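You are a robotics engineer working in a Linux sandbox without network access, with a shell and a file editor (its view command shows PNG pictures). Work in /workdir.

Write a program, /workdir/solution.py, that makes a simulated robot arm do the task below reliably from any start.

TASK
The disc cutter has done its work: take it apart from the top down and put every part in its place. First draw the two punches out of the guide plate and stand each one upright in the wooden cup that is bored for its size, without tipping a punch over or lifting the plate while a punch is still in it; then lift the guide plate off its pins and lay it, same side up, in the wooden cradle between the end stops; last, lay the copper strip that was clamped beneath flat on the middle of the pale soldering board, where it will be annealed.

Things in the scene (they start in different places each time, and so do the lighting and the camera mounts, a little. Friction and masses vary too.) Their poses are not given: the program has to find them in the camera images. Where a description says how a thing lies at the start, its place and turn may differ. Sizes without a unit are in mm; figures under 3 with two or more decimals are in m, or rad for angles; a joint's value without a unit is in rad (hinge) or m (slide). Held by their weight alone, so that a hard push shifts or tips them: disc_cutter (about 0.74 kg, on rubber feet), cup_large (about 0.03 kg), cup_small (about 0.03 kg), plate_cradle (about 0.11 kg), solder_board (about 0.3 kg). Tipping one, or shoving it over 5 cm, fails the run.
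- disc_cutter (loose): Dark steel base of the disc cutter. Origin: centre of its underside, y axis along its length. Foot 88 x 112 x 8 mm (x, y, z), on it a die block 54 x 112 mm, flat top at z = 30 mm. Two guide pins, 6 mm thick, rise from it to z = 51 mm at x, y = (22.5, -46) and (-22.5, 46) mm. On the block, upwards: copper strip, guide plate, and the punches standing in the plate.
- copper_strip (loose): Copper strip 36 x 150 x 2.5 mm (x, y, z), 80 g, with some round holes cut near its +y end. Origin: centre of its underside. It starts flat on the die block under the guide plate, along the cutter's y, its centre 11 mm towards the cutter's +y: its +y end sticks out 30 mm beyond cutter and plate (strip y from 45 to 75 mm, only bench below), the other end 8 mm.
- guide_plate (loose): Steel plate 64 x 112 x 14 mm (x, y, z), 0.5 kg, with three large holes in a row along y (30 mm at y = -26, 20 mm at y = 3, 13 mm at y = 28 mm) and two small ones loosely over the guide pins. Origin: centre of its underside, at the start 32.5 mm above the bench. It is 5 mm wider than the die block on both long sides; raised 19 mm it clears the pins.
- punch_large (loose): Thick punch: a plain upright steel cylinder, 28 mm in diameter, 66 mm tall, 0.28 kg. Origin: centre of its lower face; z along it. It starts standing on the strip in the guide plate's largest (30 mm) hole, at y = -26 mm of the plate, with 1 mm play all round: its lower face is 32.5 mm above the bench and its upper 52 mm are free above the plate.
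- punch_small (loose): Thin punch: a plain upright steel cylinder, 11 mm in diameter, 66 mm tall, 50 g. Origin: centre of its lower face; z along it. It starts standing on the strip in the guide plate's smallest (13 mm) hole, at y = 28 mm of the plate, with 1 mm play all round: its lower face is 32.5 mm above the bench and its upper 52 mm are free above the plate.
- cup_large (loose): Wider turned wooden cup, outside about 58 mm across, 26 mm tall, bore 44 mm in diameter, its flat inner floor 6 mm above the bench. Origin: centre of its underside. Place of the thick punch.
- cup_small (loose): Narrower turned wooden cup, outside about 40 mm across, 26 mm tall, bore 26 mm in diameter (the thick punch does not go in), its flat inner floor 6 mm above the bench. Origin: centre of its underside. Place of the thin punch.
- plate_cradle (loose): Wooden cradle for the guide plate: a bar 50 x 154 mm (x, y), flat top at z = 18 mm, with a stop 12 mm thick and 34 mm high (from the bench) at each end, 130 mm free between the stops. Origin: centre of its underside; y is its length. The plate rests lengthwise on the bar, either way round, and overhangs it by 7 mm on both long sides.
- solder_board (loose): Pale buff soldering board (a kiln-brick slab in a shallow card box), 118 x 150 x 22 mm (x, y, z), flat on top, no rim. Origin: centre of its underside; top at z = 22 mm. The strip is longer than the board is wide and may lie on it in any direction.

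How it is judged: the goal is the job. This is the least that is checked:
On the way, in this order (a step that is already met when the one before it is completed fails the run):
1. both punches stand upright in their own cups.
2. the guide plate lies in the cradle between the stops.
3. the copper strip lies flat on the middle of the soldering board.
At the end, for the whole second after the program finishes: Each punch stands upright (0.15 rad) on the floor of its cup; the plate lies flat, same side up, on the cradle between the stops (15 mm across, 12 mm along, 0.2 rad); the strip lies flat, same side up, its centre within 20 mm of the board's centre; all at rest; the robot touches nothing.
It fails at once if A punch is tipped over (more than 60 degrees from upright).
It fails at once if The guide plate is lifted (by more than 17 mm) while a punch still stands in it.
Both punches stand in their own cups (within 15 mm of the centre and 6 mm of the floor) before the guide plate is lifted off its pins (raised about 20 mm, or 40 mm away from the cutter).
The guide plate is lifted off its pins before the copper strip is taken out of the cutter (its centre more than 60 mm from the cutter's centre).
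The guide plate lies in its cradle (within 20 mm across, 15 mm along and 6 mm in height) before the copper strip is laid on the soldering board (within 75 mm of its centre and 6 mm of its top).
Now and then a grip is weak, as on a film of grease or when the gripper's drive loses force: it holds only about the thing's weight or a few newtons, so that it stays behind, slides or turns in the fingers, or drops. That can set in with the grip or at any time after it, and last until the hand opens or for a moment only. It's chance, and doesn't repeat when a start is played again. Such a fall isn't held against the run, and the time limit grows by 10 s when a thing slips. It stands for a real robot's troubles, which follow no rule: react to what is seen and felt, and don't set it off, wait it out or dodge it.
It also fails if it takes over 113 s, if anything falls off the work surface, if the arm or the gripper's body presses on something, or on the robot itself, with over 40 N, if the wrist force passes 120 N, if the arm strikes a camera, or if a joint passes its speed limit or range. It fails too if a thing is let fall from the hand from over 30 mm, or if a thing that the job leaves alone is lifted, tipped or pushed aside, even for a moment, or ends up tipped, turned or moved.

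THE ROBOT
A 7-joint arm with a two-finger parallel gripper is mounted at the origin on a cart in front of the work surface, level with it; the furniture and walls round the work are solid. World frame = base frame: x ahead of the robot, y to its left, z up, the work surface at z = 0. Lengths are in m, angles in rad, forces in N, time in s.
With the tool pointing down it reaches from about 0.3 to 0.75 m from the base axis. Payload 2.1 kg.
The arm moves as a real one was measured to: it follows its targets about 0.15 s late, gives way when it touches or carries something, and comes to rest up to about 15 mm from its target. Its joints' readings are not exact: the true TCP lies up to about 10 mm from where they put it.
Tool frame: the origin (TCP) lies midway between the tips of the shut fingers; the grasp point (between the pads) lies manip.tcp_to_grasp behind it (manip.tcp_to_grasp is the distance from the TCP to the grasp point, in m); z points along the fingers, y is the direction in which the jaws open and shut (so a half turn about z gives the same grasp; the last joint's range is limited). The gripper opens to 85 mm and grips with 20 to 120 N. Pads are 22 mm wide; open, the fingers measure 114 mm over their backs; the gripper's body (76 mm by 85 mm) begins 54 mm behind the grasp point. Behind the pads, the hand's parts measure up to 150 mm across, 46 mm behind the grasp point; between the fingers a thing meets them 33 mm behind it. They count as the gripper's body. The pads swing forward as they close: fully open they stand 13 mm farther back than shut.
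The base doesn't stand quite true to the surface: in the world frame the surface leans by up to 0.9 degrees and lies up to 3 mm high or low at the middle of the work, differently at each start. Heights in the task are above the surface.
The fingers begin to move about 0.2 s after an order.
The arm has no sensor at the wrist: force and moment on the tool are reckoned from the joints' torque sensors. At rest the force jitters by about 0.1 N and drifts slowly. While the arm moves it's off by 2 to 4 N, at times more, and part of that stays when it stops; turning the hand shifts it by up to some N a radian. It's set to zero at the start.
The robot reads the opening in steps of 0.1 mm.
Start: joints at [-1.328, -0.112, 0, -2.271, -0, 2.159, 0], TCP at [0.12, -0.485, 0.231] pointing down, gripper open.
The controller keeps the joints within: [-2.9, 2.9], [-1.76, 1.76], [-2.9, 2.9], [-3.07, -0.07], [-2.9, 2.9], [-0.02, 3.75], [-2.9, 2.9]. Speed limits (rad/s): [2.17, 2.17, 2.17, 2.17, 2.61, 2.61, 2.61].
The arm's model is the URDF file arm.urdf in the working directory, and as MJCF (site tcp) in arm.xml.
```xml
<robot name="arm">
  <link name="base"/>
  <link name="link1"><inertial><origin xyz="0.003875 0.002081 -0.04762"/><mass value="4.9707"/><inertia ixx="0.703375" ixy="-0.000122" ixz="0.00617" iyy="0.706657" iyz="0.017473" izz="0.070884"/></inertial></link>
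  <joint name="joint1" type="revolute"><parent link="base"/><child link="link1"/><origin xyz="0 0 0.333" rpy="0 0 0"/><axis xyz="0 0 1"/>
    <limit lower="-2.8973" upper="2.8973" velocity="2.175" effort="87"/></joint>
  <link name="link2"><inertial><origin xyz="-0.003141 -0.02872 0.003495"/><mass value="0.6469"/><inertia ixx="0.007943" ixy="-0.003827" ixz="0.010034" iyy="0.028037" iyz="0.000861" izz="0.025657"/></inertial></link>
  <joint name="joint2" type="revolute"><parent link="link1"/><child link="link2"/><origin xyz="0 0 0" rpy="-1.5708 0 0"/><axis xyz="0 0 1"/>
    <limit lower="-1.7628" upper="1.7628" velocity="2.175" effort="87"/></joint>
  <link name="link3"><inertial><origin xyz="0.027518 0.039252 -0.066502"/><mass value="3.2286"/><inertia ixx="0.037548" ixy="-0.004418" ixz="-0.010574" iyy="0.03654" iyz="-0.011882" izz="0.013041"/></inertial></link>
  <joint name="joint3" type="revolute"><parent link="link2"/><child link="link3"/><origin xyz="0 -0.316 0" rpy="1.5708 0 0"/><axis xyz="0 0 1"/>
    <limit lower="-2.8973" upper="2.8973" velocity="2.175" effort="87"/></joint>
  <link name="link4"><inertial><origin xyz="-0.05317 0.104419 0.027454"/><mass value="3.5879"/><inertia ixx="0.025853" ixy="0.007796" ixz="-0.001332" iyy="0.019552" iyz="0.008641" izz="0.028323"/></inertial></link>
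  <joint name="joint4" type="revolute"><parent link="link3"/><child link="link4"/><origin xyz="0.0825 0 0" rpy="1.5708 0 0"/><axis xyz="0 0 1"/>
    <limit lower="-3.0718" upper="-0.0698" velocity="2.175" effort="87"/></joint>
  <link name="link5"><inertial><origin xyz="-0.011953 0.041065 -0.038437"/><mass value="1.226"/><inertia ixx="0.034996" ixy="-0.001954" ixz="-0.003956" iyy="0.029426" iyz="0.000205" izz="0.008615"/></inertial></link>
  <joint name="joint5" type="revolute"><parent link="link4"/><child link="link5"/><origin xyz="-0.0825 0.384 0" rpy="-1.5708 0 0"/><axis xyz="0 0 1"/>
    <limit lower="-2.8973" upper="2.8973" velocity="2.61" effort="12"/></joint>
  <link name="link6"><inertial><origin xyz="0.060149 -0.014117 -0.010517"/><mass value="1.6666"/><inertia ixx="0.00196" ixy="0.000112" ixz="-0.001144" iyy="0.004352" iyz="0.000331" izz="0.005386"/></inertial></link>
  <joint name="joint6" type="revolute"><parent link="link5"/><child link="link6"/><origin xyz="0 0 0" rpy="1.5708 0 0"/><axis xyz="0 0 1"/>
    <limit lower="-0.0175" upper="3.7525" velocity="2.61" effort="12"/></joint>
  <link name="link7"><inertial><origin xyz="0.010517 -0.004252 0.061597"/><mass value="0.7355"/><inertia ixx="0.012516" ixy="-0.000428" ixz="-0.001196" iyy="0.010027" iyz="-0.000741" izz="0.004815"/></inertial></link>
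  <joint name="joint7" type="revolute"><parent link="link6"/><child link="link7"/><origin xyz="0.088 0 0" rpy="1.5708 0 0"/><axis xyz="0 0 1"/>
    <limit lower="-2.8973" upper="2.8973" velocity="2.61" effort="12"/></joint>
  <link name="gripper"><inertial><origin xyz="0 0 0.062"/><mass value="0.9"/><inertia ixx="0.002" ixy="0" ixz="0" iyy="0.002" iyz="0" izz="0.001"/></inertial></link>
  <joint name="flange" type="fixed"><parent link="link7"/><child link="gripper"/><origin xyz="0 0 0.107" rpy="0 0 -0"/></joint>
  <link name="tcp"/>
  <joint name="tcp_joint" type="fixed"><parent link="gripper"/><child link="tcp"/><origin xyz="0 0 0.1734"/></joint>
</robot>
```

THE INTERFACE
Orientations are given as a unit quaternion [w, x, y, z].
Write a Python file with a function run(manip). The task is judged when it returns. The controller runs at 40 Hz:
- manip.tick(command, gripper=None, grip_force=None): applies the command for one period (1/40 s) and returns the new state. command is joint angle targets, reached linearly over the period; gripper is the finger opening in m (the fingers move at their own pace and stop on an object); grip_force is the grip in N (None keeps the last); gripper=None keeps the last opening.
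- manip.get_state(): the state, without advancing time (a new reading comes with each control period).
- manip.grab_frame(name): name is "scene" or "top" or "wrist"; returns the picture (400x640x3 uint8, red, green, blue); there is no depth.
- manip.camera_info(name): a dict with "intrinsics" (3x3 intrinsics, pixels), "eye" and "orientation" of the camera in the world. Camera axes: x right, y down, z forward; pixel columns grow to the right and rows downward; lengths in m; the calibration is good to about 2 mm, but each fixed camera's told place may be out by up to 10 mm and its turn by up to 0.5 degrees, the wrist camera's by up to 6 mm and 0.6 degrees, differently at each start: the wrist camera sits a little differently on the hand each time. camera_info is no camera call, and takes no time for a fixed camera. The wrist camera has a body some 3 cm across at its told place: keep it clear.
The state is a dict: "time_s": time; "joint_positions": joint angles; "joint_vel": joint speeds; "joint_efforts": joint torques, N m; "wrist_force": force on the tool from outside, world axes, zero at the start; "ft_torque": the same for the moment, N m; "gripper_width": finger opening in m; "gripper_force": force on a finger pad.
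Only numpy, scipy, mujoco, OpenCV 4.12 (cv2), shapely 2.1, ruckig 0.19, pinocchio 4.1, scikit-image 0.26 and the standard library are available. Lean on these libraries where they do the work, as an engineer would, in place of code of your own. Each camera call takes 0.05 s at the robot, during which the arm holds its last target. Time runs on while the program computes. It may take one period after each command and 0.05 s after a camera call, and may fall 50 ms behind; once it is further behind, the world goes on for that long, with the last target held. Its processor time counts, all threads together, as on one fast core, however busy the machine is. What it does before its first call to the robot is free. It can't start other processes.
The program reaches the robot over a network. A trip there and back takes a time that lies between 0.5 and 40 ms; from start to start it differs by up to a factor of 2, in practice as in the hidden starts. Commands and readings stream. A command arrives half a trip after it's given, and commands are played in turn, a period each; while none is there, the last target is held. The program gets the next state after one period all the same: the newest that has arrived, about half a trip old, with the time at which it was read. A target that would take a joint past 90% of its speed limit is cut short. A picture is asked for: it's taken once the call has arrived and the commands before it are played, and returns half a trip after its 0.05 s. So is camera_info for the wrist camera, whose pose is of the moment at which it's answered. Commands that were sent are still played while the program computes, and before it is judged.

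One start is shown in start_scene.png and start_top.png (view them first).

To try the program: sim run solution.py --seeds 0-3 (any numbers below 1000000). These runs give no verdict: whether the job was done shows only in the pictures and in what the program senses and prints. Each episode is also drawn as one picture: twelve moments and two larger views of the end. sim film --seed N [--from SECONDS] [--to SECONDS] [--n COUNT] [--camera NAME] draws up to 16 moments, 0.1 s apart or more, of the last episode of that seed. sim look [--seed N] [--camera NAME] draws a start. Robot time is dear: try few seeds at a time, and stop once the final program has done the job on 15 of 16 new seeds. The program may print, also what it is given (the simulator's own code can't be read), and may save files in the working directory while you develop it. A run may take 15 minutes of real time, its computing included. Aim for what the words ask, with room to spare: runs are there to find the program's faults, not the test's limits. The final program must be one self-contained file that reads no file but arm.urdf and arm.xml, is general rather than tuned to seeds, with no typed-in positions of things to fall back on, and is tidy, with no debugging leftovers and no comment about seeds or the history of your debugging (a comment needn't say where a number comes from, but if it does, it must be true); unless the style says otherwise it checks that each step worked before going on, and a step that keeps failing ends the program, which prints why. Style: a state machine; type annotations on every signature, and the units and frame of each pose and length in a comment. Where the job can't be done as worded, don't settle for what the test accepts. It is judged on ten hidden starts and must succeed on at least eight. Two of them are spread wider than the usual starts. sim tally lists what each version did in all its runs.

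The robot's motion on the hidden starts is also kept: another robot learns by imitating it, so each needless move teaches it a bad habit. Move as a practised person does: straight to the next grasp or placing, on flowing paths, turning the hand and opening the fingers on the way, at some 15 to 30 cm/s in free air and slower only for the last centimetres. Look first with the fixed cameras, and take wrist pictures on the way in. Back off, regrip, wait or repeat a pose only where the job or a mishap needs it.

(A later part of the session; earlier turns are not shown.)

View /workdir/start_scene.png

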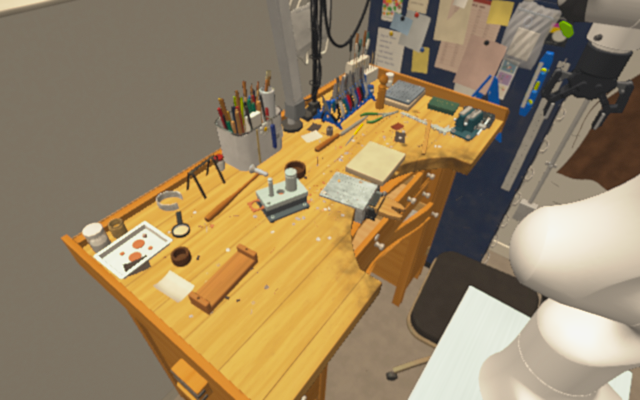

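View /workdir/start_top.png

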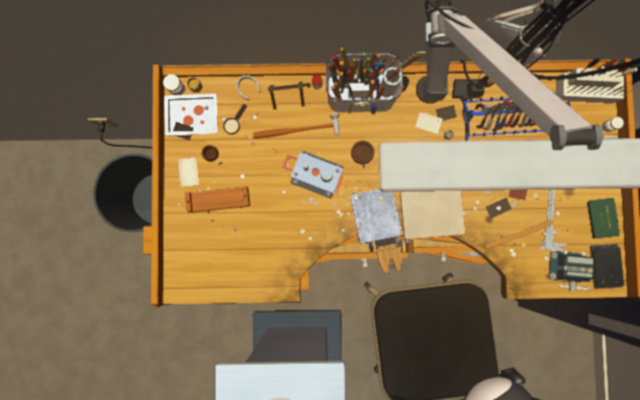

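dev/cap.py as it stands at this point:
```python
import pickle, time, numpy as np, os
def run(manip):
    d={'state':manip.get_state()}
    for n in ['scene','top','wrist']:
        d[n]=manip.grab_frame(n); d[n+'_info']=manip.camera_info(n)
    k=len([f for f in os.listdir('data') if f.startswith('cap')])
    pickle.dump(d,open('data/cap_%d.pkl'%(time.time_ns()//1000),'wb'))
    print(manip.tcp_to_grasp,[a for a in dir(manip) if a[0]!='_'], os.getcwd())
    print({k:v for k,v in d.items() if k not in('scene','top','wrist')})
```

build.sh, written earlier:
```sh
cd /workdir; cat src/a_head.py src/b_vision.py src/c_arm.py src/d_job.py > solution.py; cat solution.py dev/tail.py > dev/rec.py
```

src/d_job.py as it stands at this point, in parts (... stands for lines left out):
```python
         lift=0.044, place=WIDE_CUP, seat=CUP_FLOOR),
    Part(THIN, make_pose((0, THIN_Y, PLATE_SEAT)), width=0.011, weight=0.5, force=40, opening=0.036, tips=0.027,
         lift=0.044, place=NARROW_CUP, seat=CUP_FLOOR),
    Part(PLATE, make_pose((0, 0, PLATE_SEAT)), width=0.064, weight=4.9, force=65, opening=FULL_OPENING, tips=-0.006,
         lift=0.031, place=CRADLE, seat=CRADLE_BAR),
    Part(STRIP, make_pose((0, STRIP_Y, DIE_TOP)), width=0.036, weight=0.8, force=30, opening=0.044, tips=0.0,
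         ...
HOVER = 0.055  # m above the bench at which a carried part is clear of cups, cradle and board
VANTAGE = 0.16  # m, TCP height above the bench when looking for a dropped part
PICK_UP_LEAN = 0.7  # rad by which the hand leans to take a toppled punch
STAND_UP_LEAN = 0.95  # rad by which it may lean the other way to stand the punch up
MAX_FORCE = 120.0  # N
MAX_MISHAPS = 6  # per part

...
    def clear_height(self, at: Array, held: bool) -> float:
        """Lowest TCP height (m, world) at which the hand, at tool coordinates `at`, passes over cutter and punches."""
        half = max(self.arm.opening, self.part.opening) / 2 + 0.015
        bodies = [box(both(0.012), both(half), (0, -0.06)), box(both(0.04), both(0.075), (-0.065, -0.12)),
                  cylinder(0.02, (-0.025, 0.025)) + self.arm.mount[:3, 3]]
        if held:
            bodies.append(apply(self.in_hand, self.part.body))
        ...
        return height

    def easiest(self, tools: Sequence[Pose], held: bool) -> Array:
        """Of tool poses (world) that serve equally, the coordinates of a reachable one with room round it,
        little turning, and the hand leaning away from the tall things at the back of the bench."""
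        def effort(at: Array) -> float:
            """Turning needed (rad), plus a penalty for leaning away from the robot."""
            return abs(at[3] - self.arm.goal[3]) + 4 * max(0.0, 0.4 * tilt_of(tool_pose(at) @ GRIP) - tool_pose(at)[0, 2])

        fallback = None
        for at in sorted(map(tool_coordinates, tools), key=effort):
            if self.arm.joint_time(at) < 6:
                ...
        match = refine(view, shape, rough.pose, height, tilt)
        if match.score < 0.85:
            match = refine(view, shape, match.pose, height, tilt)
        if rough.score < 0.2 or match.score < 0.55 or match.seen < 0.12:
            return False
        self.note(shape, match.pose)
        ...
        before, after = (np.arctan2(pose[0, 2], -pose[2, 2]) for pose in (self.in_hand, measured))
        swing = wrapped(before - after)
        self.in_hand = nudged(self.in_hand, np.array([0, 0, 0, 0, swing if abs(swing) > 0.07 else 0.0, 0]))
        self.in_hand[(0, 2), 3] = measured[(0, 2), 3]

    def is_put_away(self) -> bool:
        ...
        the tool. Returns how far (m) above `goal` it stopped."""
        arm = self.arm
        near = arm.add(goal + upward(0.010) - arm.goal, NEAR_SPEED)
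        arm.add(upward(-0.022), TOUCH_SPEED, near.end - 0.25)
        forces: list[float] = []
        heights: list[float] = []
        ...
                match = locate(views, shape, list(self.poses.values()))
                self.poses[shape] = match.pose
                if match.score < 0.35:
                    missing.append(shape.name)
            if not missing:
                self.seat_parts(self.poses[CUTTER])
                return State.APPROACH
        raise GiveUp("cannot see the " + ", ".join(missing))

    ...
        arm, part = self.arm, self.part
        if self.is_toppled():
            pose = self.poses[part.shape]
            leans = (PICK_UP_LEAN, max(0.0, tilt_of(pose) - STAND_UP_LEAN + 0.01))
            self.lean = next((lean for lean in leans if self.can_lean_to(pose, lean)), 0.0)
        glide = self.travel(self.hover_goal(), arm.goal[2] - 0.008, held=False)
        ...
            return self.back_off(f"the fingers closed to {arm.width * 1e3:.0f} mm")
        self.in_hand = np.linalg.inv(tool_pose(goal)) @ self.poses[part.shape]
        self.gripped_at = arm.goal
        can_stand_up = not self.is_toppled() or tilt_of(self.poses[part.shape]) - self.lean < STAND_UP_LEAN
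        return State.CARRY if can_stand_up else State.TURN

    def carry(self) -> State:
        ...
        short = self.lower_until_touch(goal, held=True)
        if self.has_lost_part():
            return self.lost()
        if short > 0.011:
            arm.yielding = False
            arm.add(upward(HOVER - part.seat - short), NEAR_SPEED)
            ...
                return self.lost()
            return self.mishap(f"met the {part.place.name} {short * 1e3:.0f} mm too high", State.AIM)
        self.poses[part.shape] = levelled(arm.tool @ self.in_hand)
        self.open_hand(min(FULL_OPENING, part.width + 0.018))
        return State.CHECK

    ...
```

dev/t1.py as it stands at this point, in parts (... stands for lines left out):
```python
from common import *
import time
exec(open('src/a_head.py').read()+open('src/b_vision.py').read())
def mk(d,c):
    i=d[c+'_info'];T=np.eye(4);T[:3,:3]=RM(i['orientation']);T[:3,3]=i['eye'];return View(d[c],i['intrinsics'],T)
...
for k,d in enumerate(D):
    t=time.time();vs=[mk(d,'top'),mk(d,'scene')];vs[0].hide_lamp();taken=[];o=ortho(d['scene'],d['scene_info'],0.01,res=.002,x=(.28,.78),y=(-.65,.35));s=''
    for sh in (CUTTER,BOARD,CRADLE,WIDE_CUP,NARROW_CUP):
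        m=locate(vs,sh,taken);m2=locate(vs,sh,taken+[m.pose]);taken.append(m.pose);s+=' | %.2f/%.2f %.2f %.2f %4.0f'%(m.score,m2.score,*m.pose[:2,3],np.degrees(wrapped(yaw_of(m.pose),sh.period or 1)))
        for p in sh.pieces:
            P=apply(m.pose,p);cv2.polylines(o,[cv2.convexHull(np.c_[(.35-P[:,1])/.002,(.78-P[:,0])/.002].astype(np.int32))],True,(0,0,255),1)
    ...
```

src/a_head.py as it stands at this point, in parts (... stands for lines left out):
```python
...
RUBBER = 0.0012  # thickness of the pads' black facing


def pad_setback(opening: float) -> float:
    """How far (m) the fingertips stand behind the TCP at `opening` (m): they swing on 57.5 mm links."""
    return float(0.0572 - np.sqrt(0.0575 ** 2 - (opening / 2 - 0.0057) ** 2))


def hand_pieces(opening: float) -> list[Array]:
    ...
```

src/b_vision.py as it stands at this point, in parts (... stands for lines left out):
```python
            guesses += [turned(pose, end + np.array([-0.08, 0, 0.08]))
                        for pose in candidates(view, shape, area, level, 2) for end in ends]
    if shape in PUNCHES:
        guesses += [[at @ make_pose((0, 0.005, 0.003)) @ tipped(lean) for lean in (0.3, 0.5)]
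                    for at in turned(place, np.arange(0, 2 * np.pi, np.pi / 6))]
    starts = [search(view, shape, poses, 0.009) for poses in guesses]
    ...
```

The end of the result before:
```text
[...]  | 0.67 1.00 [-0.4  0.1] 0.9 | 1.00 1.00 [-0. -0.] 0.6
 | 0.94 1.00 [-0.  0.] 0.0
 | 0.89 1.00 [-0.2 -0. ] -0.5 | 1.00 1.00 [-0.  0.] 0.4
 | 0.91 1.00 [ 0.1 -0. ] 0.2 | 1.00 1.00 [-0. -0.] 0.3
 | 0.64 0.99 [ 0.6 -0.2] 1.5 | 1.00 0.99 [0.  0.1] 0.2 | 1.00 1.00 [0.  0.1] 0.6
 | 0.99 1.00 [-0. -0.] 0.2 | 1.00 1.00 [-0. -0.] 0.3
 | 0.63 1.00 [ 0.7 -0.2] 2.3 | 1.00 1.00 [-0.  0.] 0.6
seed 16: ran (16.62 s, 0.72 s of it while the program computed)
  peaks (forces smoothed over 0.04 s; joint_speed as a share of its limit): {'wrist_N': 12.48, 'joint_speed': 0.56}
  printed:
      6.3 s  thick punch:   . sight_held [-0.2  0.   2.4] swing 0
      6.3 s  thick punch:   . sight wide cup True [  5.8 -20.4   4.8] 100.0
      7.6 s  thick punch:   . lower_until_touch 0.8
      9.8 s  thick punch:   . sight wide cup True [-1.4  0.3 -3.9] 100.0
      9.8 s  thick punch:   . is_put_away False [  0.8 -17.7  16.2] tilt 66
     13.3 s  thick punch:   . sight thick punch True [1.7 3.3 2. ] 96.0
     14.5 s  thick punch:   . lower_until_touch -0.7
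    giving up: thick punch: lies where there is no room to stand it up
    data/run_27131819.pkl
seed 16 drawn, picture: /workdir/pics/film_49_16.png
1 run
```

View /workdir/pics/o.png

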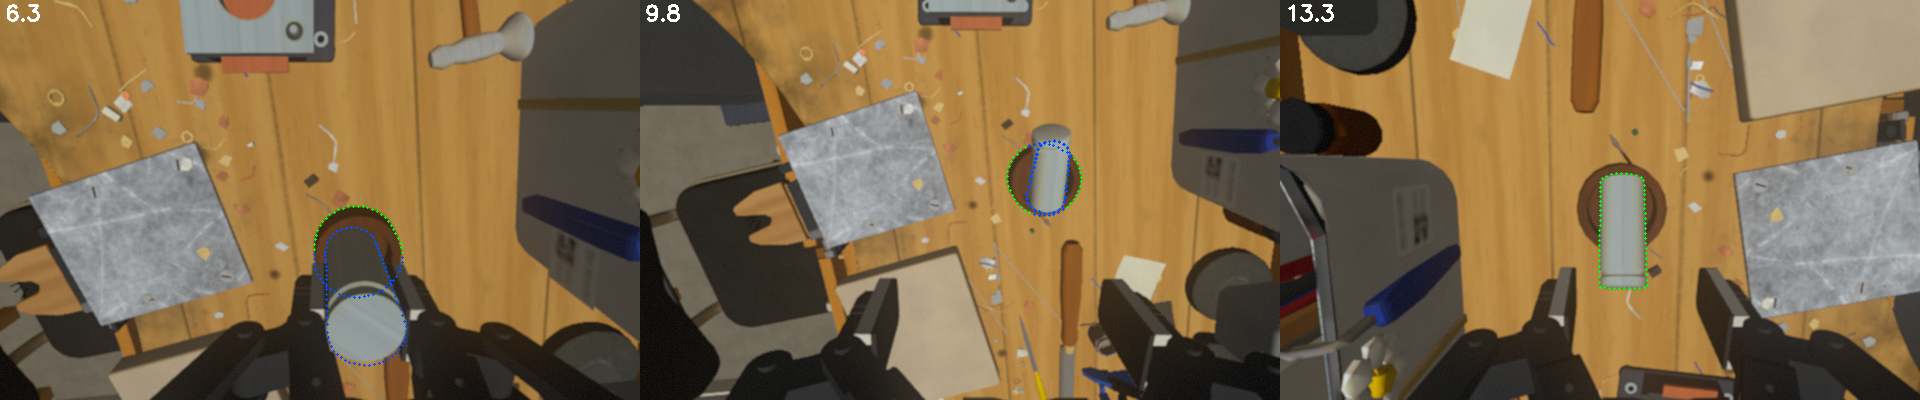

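```bash
cd /workdir; python - <<'E'
s=open('src/d_job.py').read()
s=s.replace("STAND_UP_LEAN = 0.95  # rad by which it may lean the other way to stand the punch up","STAND_UP_LEAN = np.pi / 2 - PICK_UP_LEAN  # rad by which it then leans the other way to stand the punch up").replace("- STAND_UP_LEAN + 0.01))","- STAND_UP_LEAN))")
s=s.replace("        can_stand_up = not self.is_toppled() or tilt_of(self.poses[part.shape]) - self.lean < STAND_UP_LEAN\n        return State.CARRY if can_stand_up else State.TURN","        too_flat = self.is_toppled() and tilt_of(self.poses[part.shape]) - self.lean > STAND_UP_LEAN + 0.15\n        return State.TURN if too_flat else State.CARRY")
open('src/d_job.py','w').write(s)
E
sh dev/build.sh; tail -7 dev/rech.py > /tmp/h; cat dev/rec.py /tmp/h > dev/rech.py; tail -9 dev/rech.py; sim run dev/rech.py --seeds 16 | grep -v -E "plate|strip"; python dev/show.py - 9
```

View /workdir/pics/o.png

```text
_wrap('is_put_away',lambda s,a,r,h,o:'%s %s tilt %.0f'%(r,(np.linalg.inv(s.put_away_pose())@s.poses[s.part.shape])[:3,3]*1e3,57.3*tilt_of(s.poses[s.part.shape])))
_wrap('sight',lambda s,a,r,h,o:'%s %s %s %s'%(a[1].name,r,(s.poses[a[1]]-o[a[1]])[:3,3]*1e3,np.round(a[0].rec['fits'][-1][2]*100)))
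_wrap('sight',lambda s,a,r,h,o:'%s %s %s %s'%(a[1].name,r,(s.poses[a[1]]-o[a[1]])[:3,3]*1e3,np.round(a[0].rec['fits'][-1][2]*100)))
_sd=Job.set_down;_seen=set()
def _bad(s):
    if s.part.is_punch and s.part not in _seen:
        _seen.add(s.part);s.in_hand=s.in_hand@make_pose((0,0,.012))@tipped(.22 if s.part.shape is THIN else .45)@make_pose((0,0,-.014))
    return _sd(s)
Job.set_down=_bad
seed 16: ran (52.34 s, 0.67 s of it while the program computed)
  peaks (forces smoothed over 0.04 s; joint_speed as a share of its limit): {'wrist_N': 12.3, 'joint_speed': 0.56}
  printed:
      6.0 s  thick punch:   . sight_held [-0.2  0.   2.4] swing 0
      6.0 s  thick punch:   . sight wide cup True [  5.8 -20.3   5.3] 100.0
      6.0 s  thick punch:   . sight wide cup True [  5.8 -20.3   5.3] 100.0
      7.4 s  thick punch:   . lower_until_touch 0.2
      9.6 s  thick punch:   . sight wide cup True [-1.5 -0.1 -4.2] 100.0
      9.6 s  thick punch:   . sight wide cup True [-1.5 -0.1 -4.2] 100.0
      9.6 s  thick punch:   . is_put_away False [  0.9 -17.7  16.6] tilt 66
     13.1 s  thick punch:   . sight thick punch True [2.1 3.4 1.4] 97.0
     13.1 s  thick punch:   . sight thick punch True [2.1 3.4 1.4] 97.0
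     14.3 s  thick punch:   . lower_until_touch -1.7
     17.4 s  thick punch:   . sight_held [-0.3  0.   0.4] swing 0
     17.4 s  thick punch:   . sight wide cup True [ 4.4  3.1 -3.6] 83.0
     17.4 s  thick punch:   . sight wide cup True [ 4.4  3.1 -3.6] 83.0
     18.3 s  thick punch:   . lower_until_touch 3.8
     21.1 s  thick punch:   . sight wide cup True [ 2.3 -5.   3.5] 95.0
     21.1 s  thick punch:   . sight wide cup True [ 2.3 -5.   3.5] 95.0
     21.1 s  thick punch:   . is_put_away True [4.1 1.5 2.8] tilt 0
     21.1 s  thick punch: in its place
     24.8 s  thin punch:   . sight_held [ 0.1  0.  -5.8] swing 0
     24.8 s  thin punch:   . sight narrow cup True [ 9.1  1.  -1.9] 94.0
     24.8 s  thin punch:   . sight narrow cup True [ 9.1  1.  -1.9] 94.0
     25.8 s  thin punch:   . lower_until_touch 7.9
     26.5 s  thin punch:   . sight thin punch True [-0.5 -5.8 -0. ] 59.0
     26.5 s  thin punch:   . sight thin punch True [-0.5 -5.8 -0. ] 59.0
     26.5 s  thin punch:   . is_put_away True [-0.3 -5.1  7.9] tilt 0
     26.5 s  thin punch: does not rest as it was left
     27.9 s  thin punch:   . sight narrow cup True [ 1.3 -2.4  1.4] 100.0
     27.9 s  thin punch:   . sight narrow cup True [ 1.3 -2.4  1.4] 100.0
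     27.9 s  thin punch:   . is_put_away False [  0.4 -12.7  32.7] tilt 107
     29.1 s  thin punch:   . sight thin punch False [0. 0. 0.] 47.0
     29.1 s  thin punch:   . sight thin punch False [0. 0. 0.] 47.0
     29.1 s  thin punch: not where it was thought to be
     31.0 s  thin punch:   . sight narrow cup True [-0.5  0.2 -0.3] 100.0
     31.0 s  thin punch:   . sight narrow cup True [-0.5  0.2 -0.3] 100.0
     31.0 s  thin punch:   . is_put_away False [-0.7 -7.   4. ] tilt 39
     32.2 s  thin punch:   . sight thin punch True [2.6 2.1 4.5] 89.0
     32.2 s  thin punch:   . sight thin punch True [2.6 2.1 4.5] 89.0
     33.9 s  thin punch:   . lower_until_touch -11.8
     36.4 s  thin punch:   . sight_held [-0.2  0.   3.3] swing 0
     36.4 s  thin punch:   . sight narrow cup True [-1.   1.1 -2.2] 95.0
     36.4 s  thin punch:   . sight narrow cup True [-1.   1.1 -2.2] 95.0
     37.6 s  thin punch:   . lower_until_touch -4.8
     38.4 s  thin punch:   . sight thin punch True [-1.   2.6  0.7] 86.0
     38.4 s  thin punch:   . sight thin punch True [-1.   2.6  0.7] 86.0
     38.4 s  thin punch:   . is_put_away True [-1.2  1.3 -4.1] tilt 0
     38.4 s  thin punch: in its place
    done: all four parts are in their places
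    data/run_27221129.pkl
seed 16 drawn, picture: /workdir/pics/film_50_16.png
1 run
```

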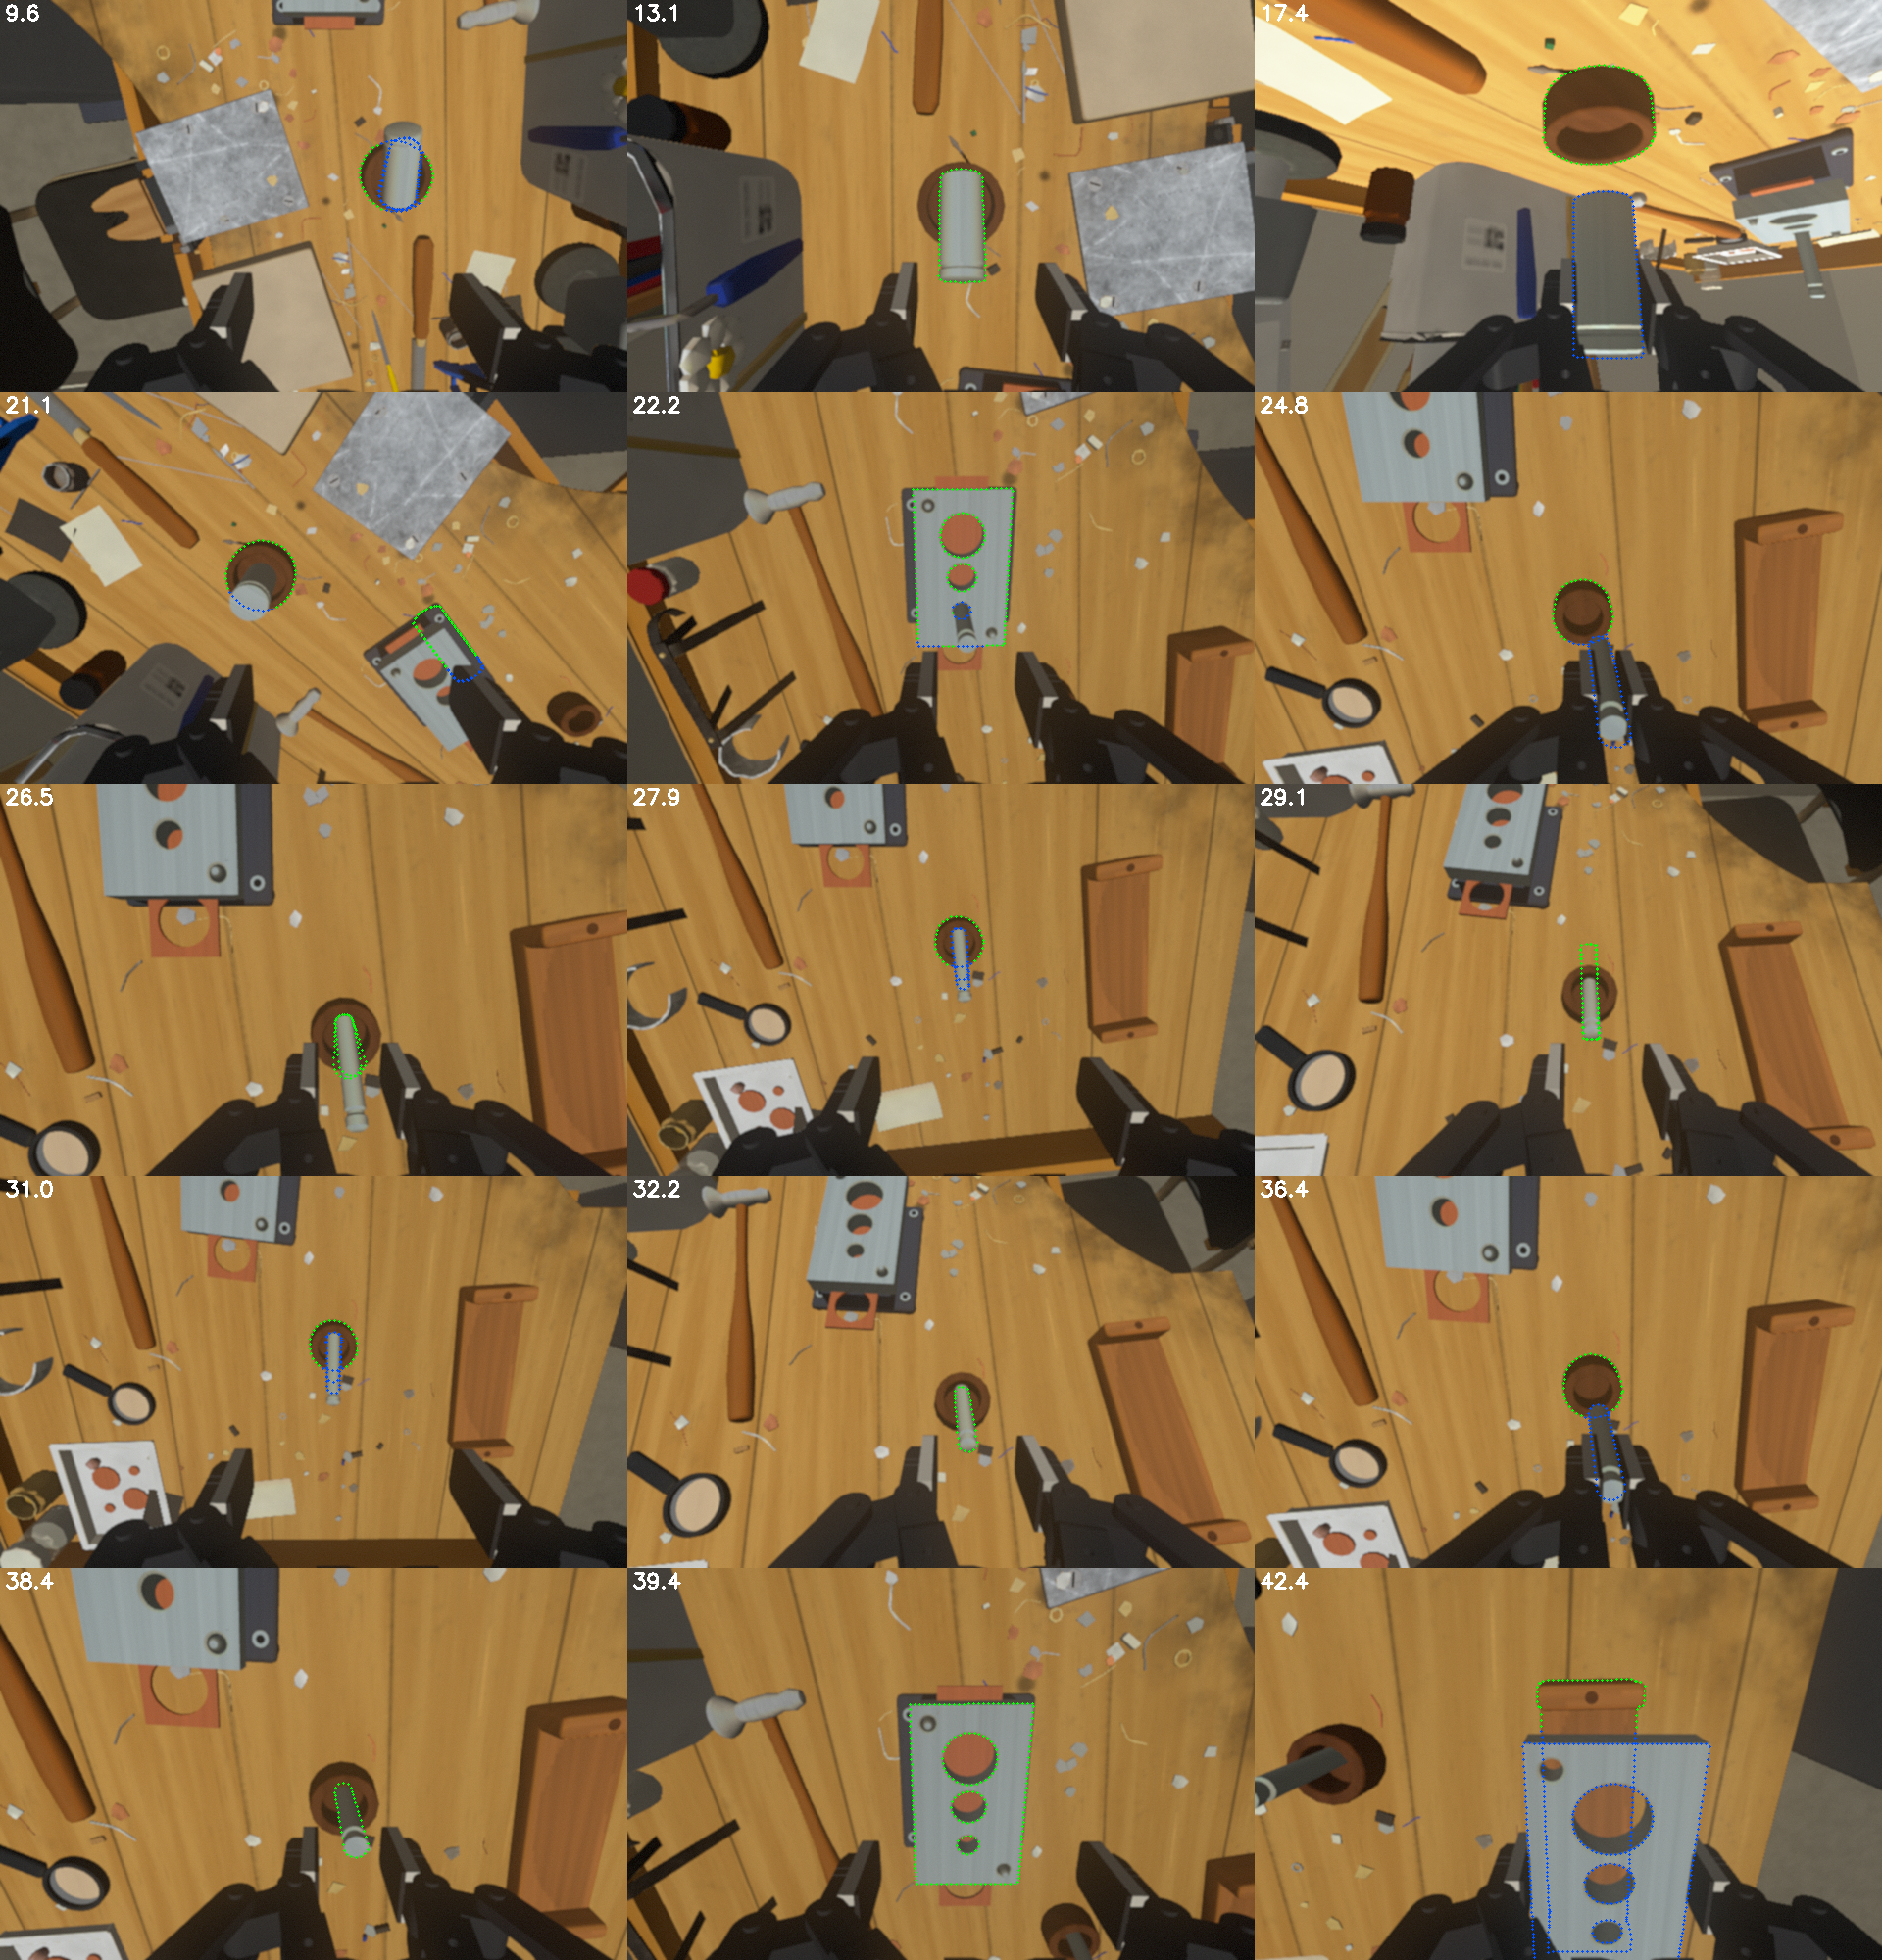

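```bash
cd /workdir; python - <<'E'
s=open('src/d_job.py').read()
s=s.replace("rough.score < 0.2 or match.score < 0.55 or","rough.score < 0.2 or match.score < (0.7 if shape in PUNCHES else 0.55) or")
s=s.replace('''        self.in_hand[(0, 2), 3] = measured[(0, 2), 3]''','''        if not part.is_punch or measured[2, 3] > self.in_hand[2, 3]:
            self.in_hand[(0, 2), 3] = measured[(0, 2), 3]''')
s=s.replace("arm.add(upward(-0.022), TOUCH","arm.add(upward(-0.026 if held else -0.022), TOUCH").replace("if short > 0.011:","if short > (0.014 if part.is_punch else 0.011):")
s=s.replace("self.open_hand(min(FULL_OPENING, part.width + 0.018))","self.open_hand(part.width + 0.014)").replace("force=65, opening=FULL_OPENING,","force=65, opening=0.080,")
a=s.index('''        """Of tool poses (world)''');b=s.index("        fallback = None")
s=s[:a]+'''        """Of tool poses (world) that serve equally, the coordinates of one that is within reach, has room round
        it, needs little turning and keeps the hand away from the back of the bench."""
        def effort(at: Array) -> float:
            """Turning needed (rad), plus a penalty for a hand that reaches far ahead or leans away from the robot."""
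            tool = tool_pose(at)
            ahead = apply(tool, np.vstack([KNUCKLES, self.arm.mount[:3, 3]]))[:, 0].max()
            lean = 0.4 * abs(at[4:]).max() - tool[0, 2]
            return abs(at[3] - self.arm.goal[3]) + 80 * max(0.0, ahead - BACK_OF_BENCH) + 4 * max(0.0, lean)

'''+s[b:]
s=s.replace("box(both(0.04), both(0.075), (-0.065, -0.12)),\n                  cylinder","KNUCKLES, cylinder")
s=s.replace("MAX_FORCE = 120.0","BACK_OF_BENCH = 0.76  # m, world x beyond which tall tools stand\nMAX_FORCE = 120.0")
s=s.replace('''                    missing.append(shape.name)
''','''                    missing.append(shape.name)
                if shape is CUTTER:
                    views[1].hide([apply(match.pose, piece) for piece in CUTTER.pieces[2:]])
''')
open('src/d_job.py','w').write(s)
s=open('src/a_head.py').read()
s=s.replace("facing\n\n\ndef pad_setback","facing\nKNUCKLES = np.vstack([box(both(0.02), both(0.07), (-0.065, -0.12)), box(both(0.04), both(0.043), (-0.073, -0.12))])\n\n\ndef pad_setback")
open('src/a_head.py','w').write(s)
s=open('src/b_vision.py').read().replace("(0.3, 0.5)]","(0.3, 0.5, 0.7)]");open('src/b_vision.py','w').write(s)
s=open('dev/t1.py').read().replace("taken.append(m.pose);","taken.append(m.pose);sh is CUTTER and vs[1].hide([apply(m.pose,p) for p in CUTTER.pieces[2:]]);");open('dev/t1.py','w').write(s)
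E
grep -n KNUCK src/*.py | head; sh dev/build.sh; sim run dev/cap.py --seeds 100-123 | grep -c ran; OMP_NUM_THREADS=1 python dev/t1.py 0 24 | awk '{print $1,$3,$8,$13,$18,$23}' ; OMP_NUM_THREADS=1 python dev/t1.py 24 48
```

View /workdir/pics/o.png

```text
src/a_head.py:172:KNUCKLES = np.vstack([box(both(0.02), both(0.07), (-0.065, -0.12)), box(both(0.04), both(0.043), (-0.073, -0.12))])
src/d_job.py:126:        bodies = [box(both(0.012), both(half), (0, -0.06)), KNUCKLES, cylinder(0.02, (-0.025, 0.025)) + self.arm.mount[:3, 3]]
src/d_job.py:146:            ahead = apply(tool, np.vstack([KNUCKLES, self.arm.mount[:3, 3]]))[:, 0].max()
24
0 1.30/0.45 0.90/0.44 0.95/0.49 0.99/0.33 0.94/0.25
1 1.23/0.69 0.87/0.30 0.85/0.50 0.98/0.40 0.96/0.40
2 1.23/0.45 0.90/0.44 0.92/0.52 0.96/0.31 0.90/0.42
3 1.22/0.43 0.86/0.37 0.82/0.49 0.93/0.33 0.99/0.46
4 1.20/0.49 0.87/0.37 0.95/0.46 0.99/0.38 0.98/0.34
5 1.32/0.66 0.94/0.00 0.96/0.46 1.00/0.32 0.99/0.41
6 1.24/0.70 0.79/0.44 0.90/0.44 0.99/0.30 1.00/0.29
7 1.24/0.45 0.85/0.44 0.90/0.45 0.98/0.33 0.99/0.41
8 1.23/0.48 0.92/0.43 0.92/0.50 0.95/0.34 1.00/0.58
9 1.09/0.69 0.96/0.38 0.88/0.45 0.98/0.30 0.97/0.37
10 1.13/0.64 0.85/0.46 0.75/0.53 0.96/0.45 0.96/0.34
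11 1.22/0.55 0.86/0.39 0.80/0.49 0.99/0.30 1.00/0.52
12 1.19/0.65 0.94/0.43 0.64/0.44 0.88/0.44 1.00/0.41
13 1.36/0.43 0.93/0.45 0.88/0.49 0.97/0.35 0.98/0.37
14 1.09/0.45 0.86/0.46 0.91/0.53 0.96/0.36 0.93/0.35
15 1.29/0.44 0.87/0.38 0.90/0.46 0.96/0.35 0.98/0.41
16 1.33/0.44 0.89/0.41 0.79/0.46 0.98/0.35 0.96/0.35
17 1.28/0.64 0.96/0.43 0.81/0.51 1.00/0.37 0.95/0.43
18 1.27/0.43 0.84/0.29 0.83/0.44 0.98/0.34 0.97/0.41
19 1.18/0.80 0.84/0.42 0.83/0.52 0.97/0.36 0.97/0.60
20 1.28/0.60 0.94/0.43 0.82/0.51 1.00/0.34 1.00/0.54
21 1.30/0.53 0.97/0.40 0.89/0.45 0.98/0.40 0.99/0.49
22 1.06/0.62 0.92/0.46 0.85/0.46 0.95/0.41 0.98/0.48
23 1.32/0.47 0.91/0.37 0.85/0.44 0.94/0.32 0.98/0.42
0  | 1.15/0.44 0.62 -0.10   20 | 0.91/0.40 0.46 0.18    0 | 0.96/0.42 0.52 -0.44  -20 | 0.82/0.40 0.66 -0.20    0 | 1.00/0.36 0.57 0.05    0 0.81
1  | 1.32/0.46 0.55 -0.09  -20 | 0.96/0.40 0.54 -0.42    7 | 0.86/0.47 0.58 0.17  -17 | 0.98/0.32 0.67 -0.27    0 | 0.93/0.35 0.68 0.20    0 0.89
2  | 1.26/0.48 0.62 0.02    7 | 0.91/0.42 0.54 -0.40   10 | 0.82/0.43 0.44 0.18   17 | 0.99/0.32 0.60 -0.13    0 | 0.99/0.33 0.54 0.24    0 0.91
3  | 1.21/0.45 0.65 -0.11   -7 | 0.86/0.43 0.50 -0.41   -7 | 0.94/0.48 0.51 0.16    0 | 0.94/0.37 0.63 0.20    0 | 0.99/0.38 0.62 -0.32    0 0.88
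4  | 1.20/0.48 0.61 -0.08  -20 | 0.88/0.43 0.51 -0.40  -10 | 0.83/0.51 0.60 0.15   17 | 0.95/0.29 0.66 -0.21    0 | 0.99/0.32 0.52 0.04    0 0.87
5  | 1.38/0.47 0.48 -0.02    0 | 0.97/0.30 0.47 0.15    0 | 0.90/0.46 0.56 -0.46    7 | 0.99/0.38 0.67 -0.20    0 | 0.99/0.33 0.58 0.15    0 0.82
6  | 1.34/0.48 0.53 -0.04    0 | 0.89/0.42 0.46 0.13   -3 | 0.89/0.49 0.55 -0.46  -17 | 0.97/0.38 0.67 0.18    0 | 0.98/0.53 0.68 -0.25    0 0.84
7  | 1.27/0.67 0.59 0.02   10 | 0.88/0.41 0.41 0.12  -13 | 0.90/0.44 0.55 -0.41    4 | 0.96/0.38 0.60 0.18    0 | 0.99/0.36 0.64 -0.21    0 0.89
8  | 1.22/0.48 0.54 -0.06    3 | 0.97/0.41 0.43 0.11    0 | 0.91/0.49 0.53 -0.47    0 | 0.98/0.40 0.65 -0.23    0 | 0.99/0.44 0.67 0.13    0 0.78
9  | 1.35/0.45 0.53 -0.08   -7 | 0.82/0.41 0.51 -0.39   -7 | 0.82/0.49 0.50 0.14   10 | 0.99/0.35 0.61 0.06    0 | 0.98/0.36 0.68 -0.21    0 0.63
10  | 1.26/0.37 0.53 0.01    0 | 0.94/0.41 0.42 0.17   10 | 0.86/0.41 0.52 -0.39   20 | 0.97/0.38 0.61 0.17    0 | 1.00/0.51 0.61 -0.32    0 0.63
11  | 1.32/0.45 0.59 -0.04    7 | 0.95/0.45 0.51 -0.42  -10 | 0.94/0.51 0.42 0.15    0 | 0.99/0.38 0.59 0.17    0 | 0.99/0.33 0.68 -0.22    0 0.65
12  | 1.30/0.53 0.55 -0.06  -20 | 0.87/0.45 0.53 -0.41  -18 | 0.85/0.45 0.53 0.18    0 | 0.98/0.38 0.67 -0.26    0 | 0.83/0.38 0.67 0.17    0 0.56
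13  | 1.41/0.48 0.61 -0.03   10 | 0.91/0.39 0.52 -0.42   -3 | 0.92/0.39 0.44 0.07   10 | 0.97/0.29 0.65 -0.25    0 | 0.85/0.31 0.62 0.23    0 0.63
14  | 1.30/0.62 0.63 -0.11   17 | 0.87/0.41 0.42 0.14    6 | 0.73/0.51 0.51 -0.41   13 | 0.94/0.40 0.66 0.22    0 | 0.97/0.35 0.60 -0.36    0 0.6
15  | 1.28/0.62 0.61 -0.09    7 | 0.92/0.29 0.40 0.18    7 | 0.89/0.43 0.53 -0.40   20 | 0.98/0.35 0.67 -0.22    0 | 0.99/0.44 0.57 0.12    0 0.6
16  | 1.35/0.42 0.42 0.05   20 | 0.85/0.36 0.51 -0.39    0 | 0.86/0.43 0.57 0.08  -10 | 0.99/0.37 0.66 -0.20    0 | 0.88/0.34 0.64 0.22    0 0.57
17  | 1.20/0.71 0.57 0.03   13 | 0.85/0.43 0.42 0.15  -13 | 0.74/0.50 0.50 -0.38   10 | 0.95/0.37 0.63 0.15    0 | 0.94/0.52 0.63 -0.25    0 0.54
18  | 1.20/0.51 0.63 -0.02  -10 | 0.88/0.34 0.41 0.10   10 | 0.90/0.45 0.52 -0.48    7 | 0.94/0.35 0.57 0.22    0 | 0.99/0.39 0.65 -0.13    0 0.61
19  | 1.19/0.46 0.58 -0.05  -13 | 0.89/0.39 0.53 -0.40    5 | 0.83/0.44 0.44 0.05   17 | 1.00/0.40 0.57 0.14    0 | 0.99/0.41 0.65 -0.26    0 0.77
20  | 1.35/0.54 0.63 -0.10    7 | 0.87/0.25 0.44 0.12  -10 | 0.90/0.46 0.53 -0.44   -7 | 1.00/0.37 0.62 -0.36    0 | 0.98/0.40 0.61 0.14    0 0.71
21  | 1.09/0.68 0.48 -0.03  -10 | 0.83/0.39 0.55 0.16   -7 | 0.84/0.48 0.50 -0.39   10 | 0.98/0.30 0.65 -0.23    0 | 0.98/0.34 0.66 0.15    0 0.78
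22  | 1.10/0.45 0.56 -0.02    3 | 0.91/0.42 0.52 -0.39  -17 | 0.91/0.47 0.47 0.16  -10 | 0.97/0.34 0.59 -0.14    0 | 0.96/0.45 0.60 0.13    0 0.6
23  | 1.14/0.45 0.64 -0.13  -17 | 0.93/0.42 0.52 -0.40   10 | 0.94/0.51 0.49 0.14    7 | 0.94/0.33 0.67 -0.26    0 | 1.00/0.53 0.67 0.18    0 0.75
```

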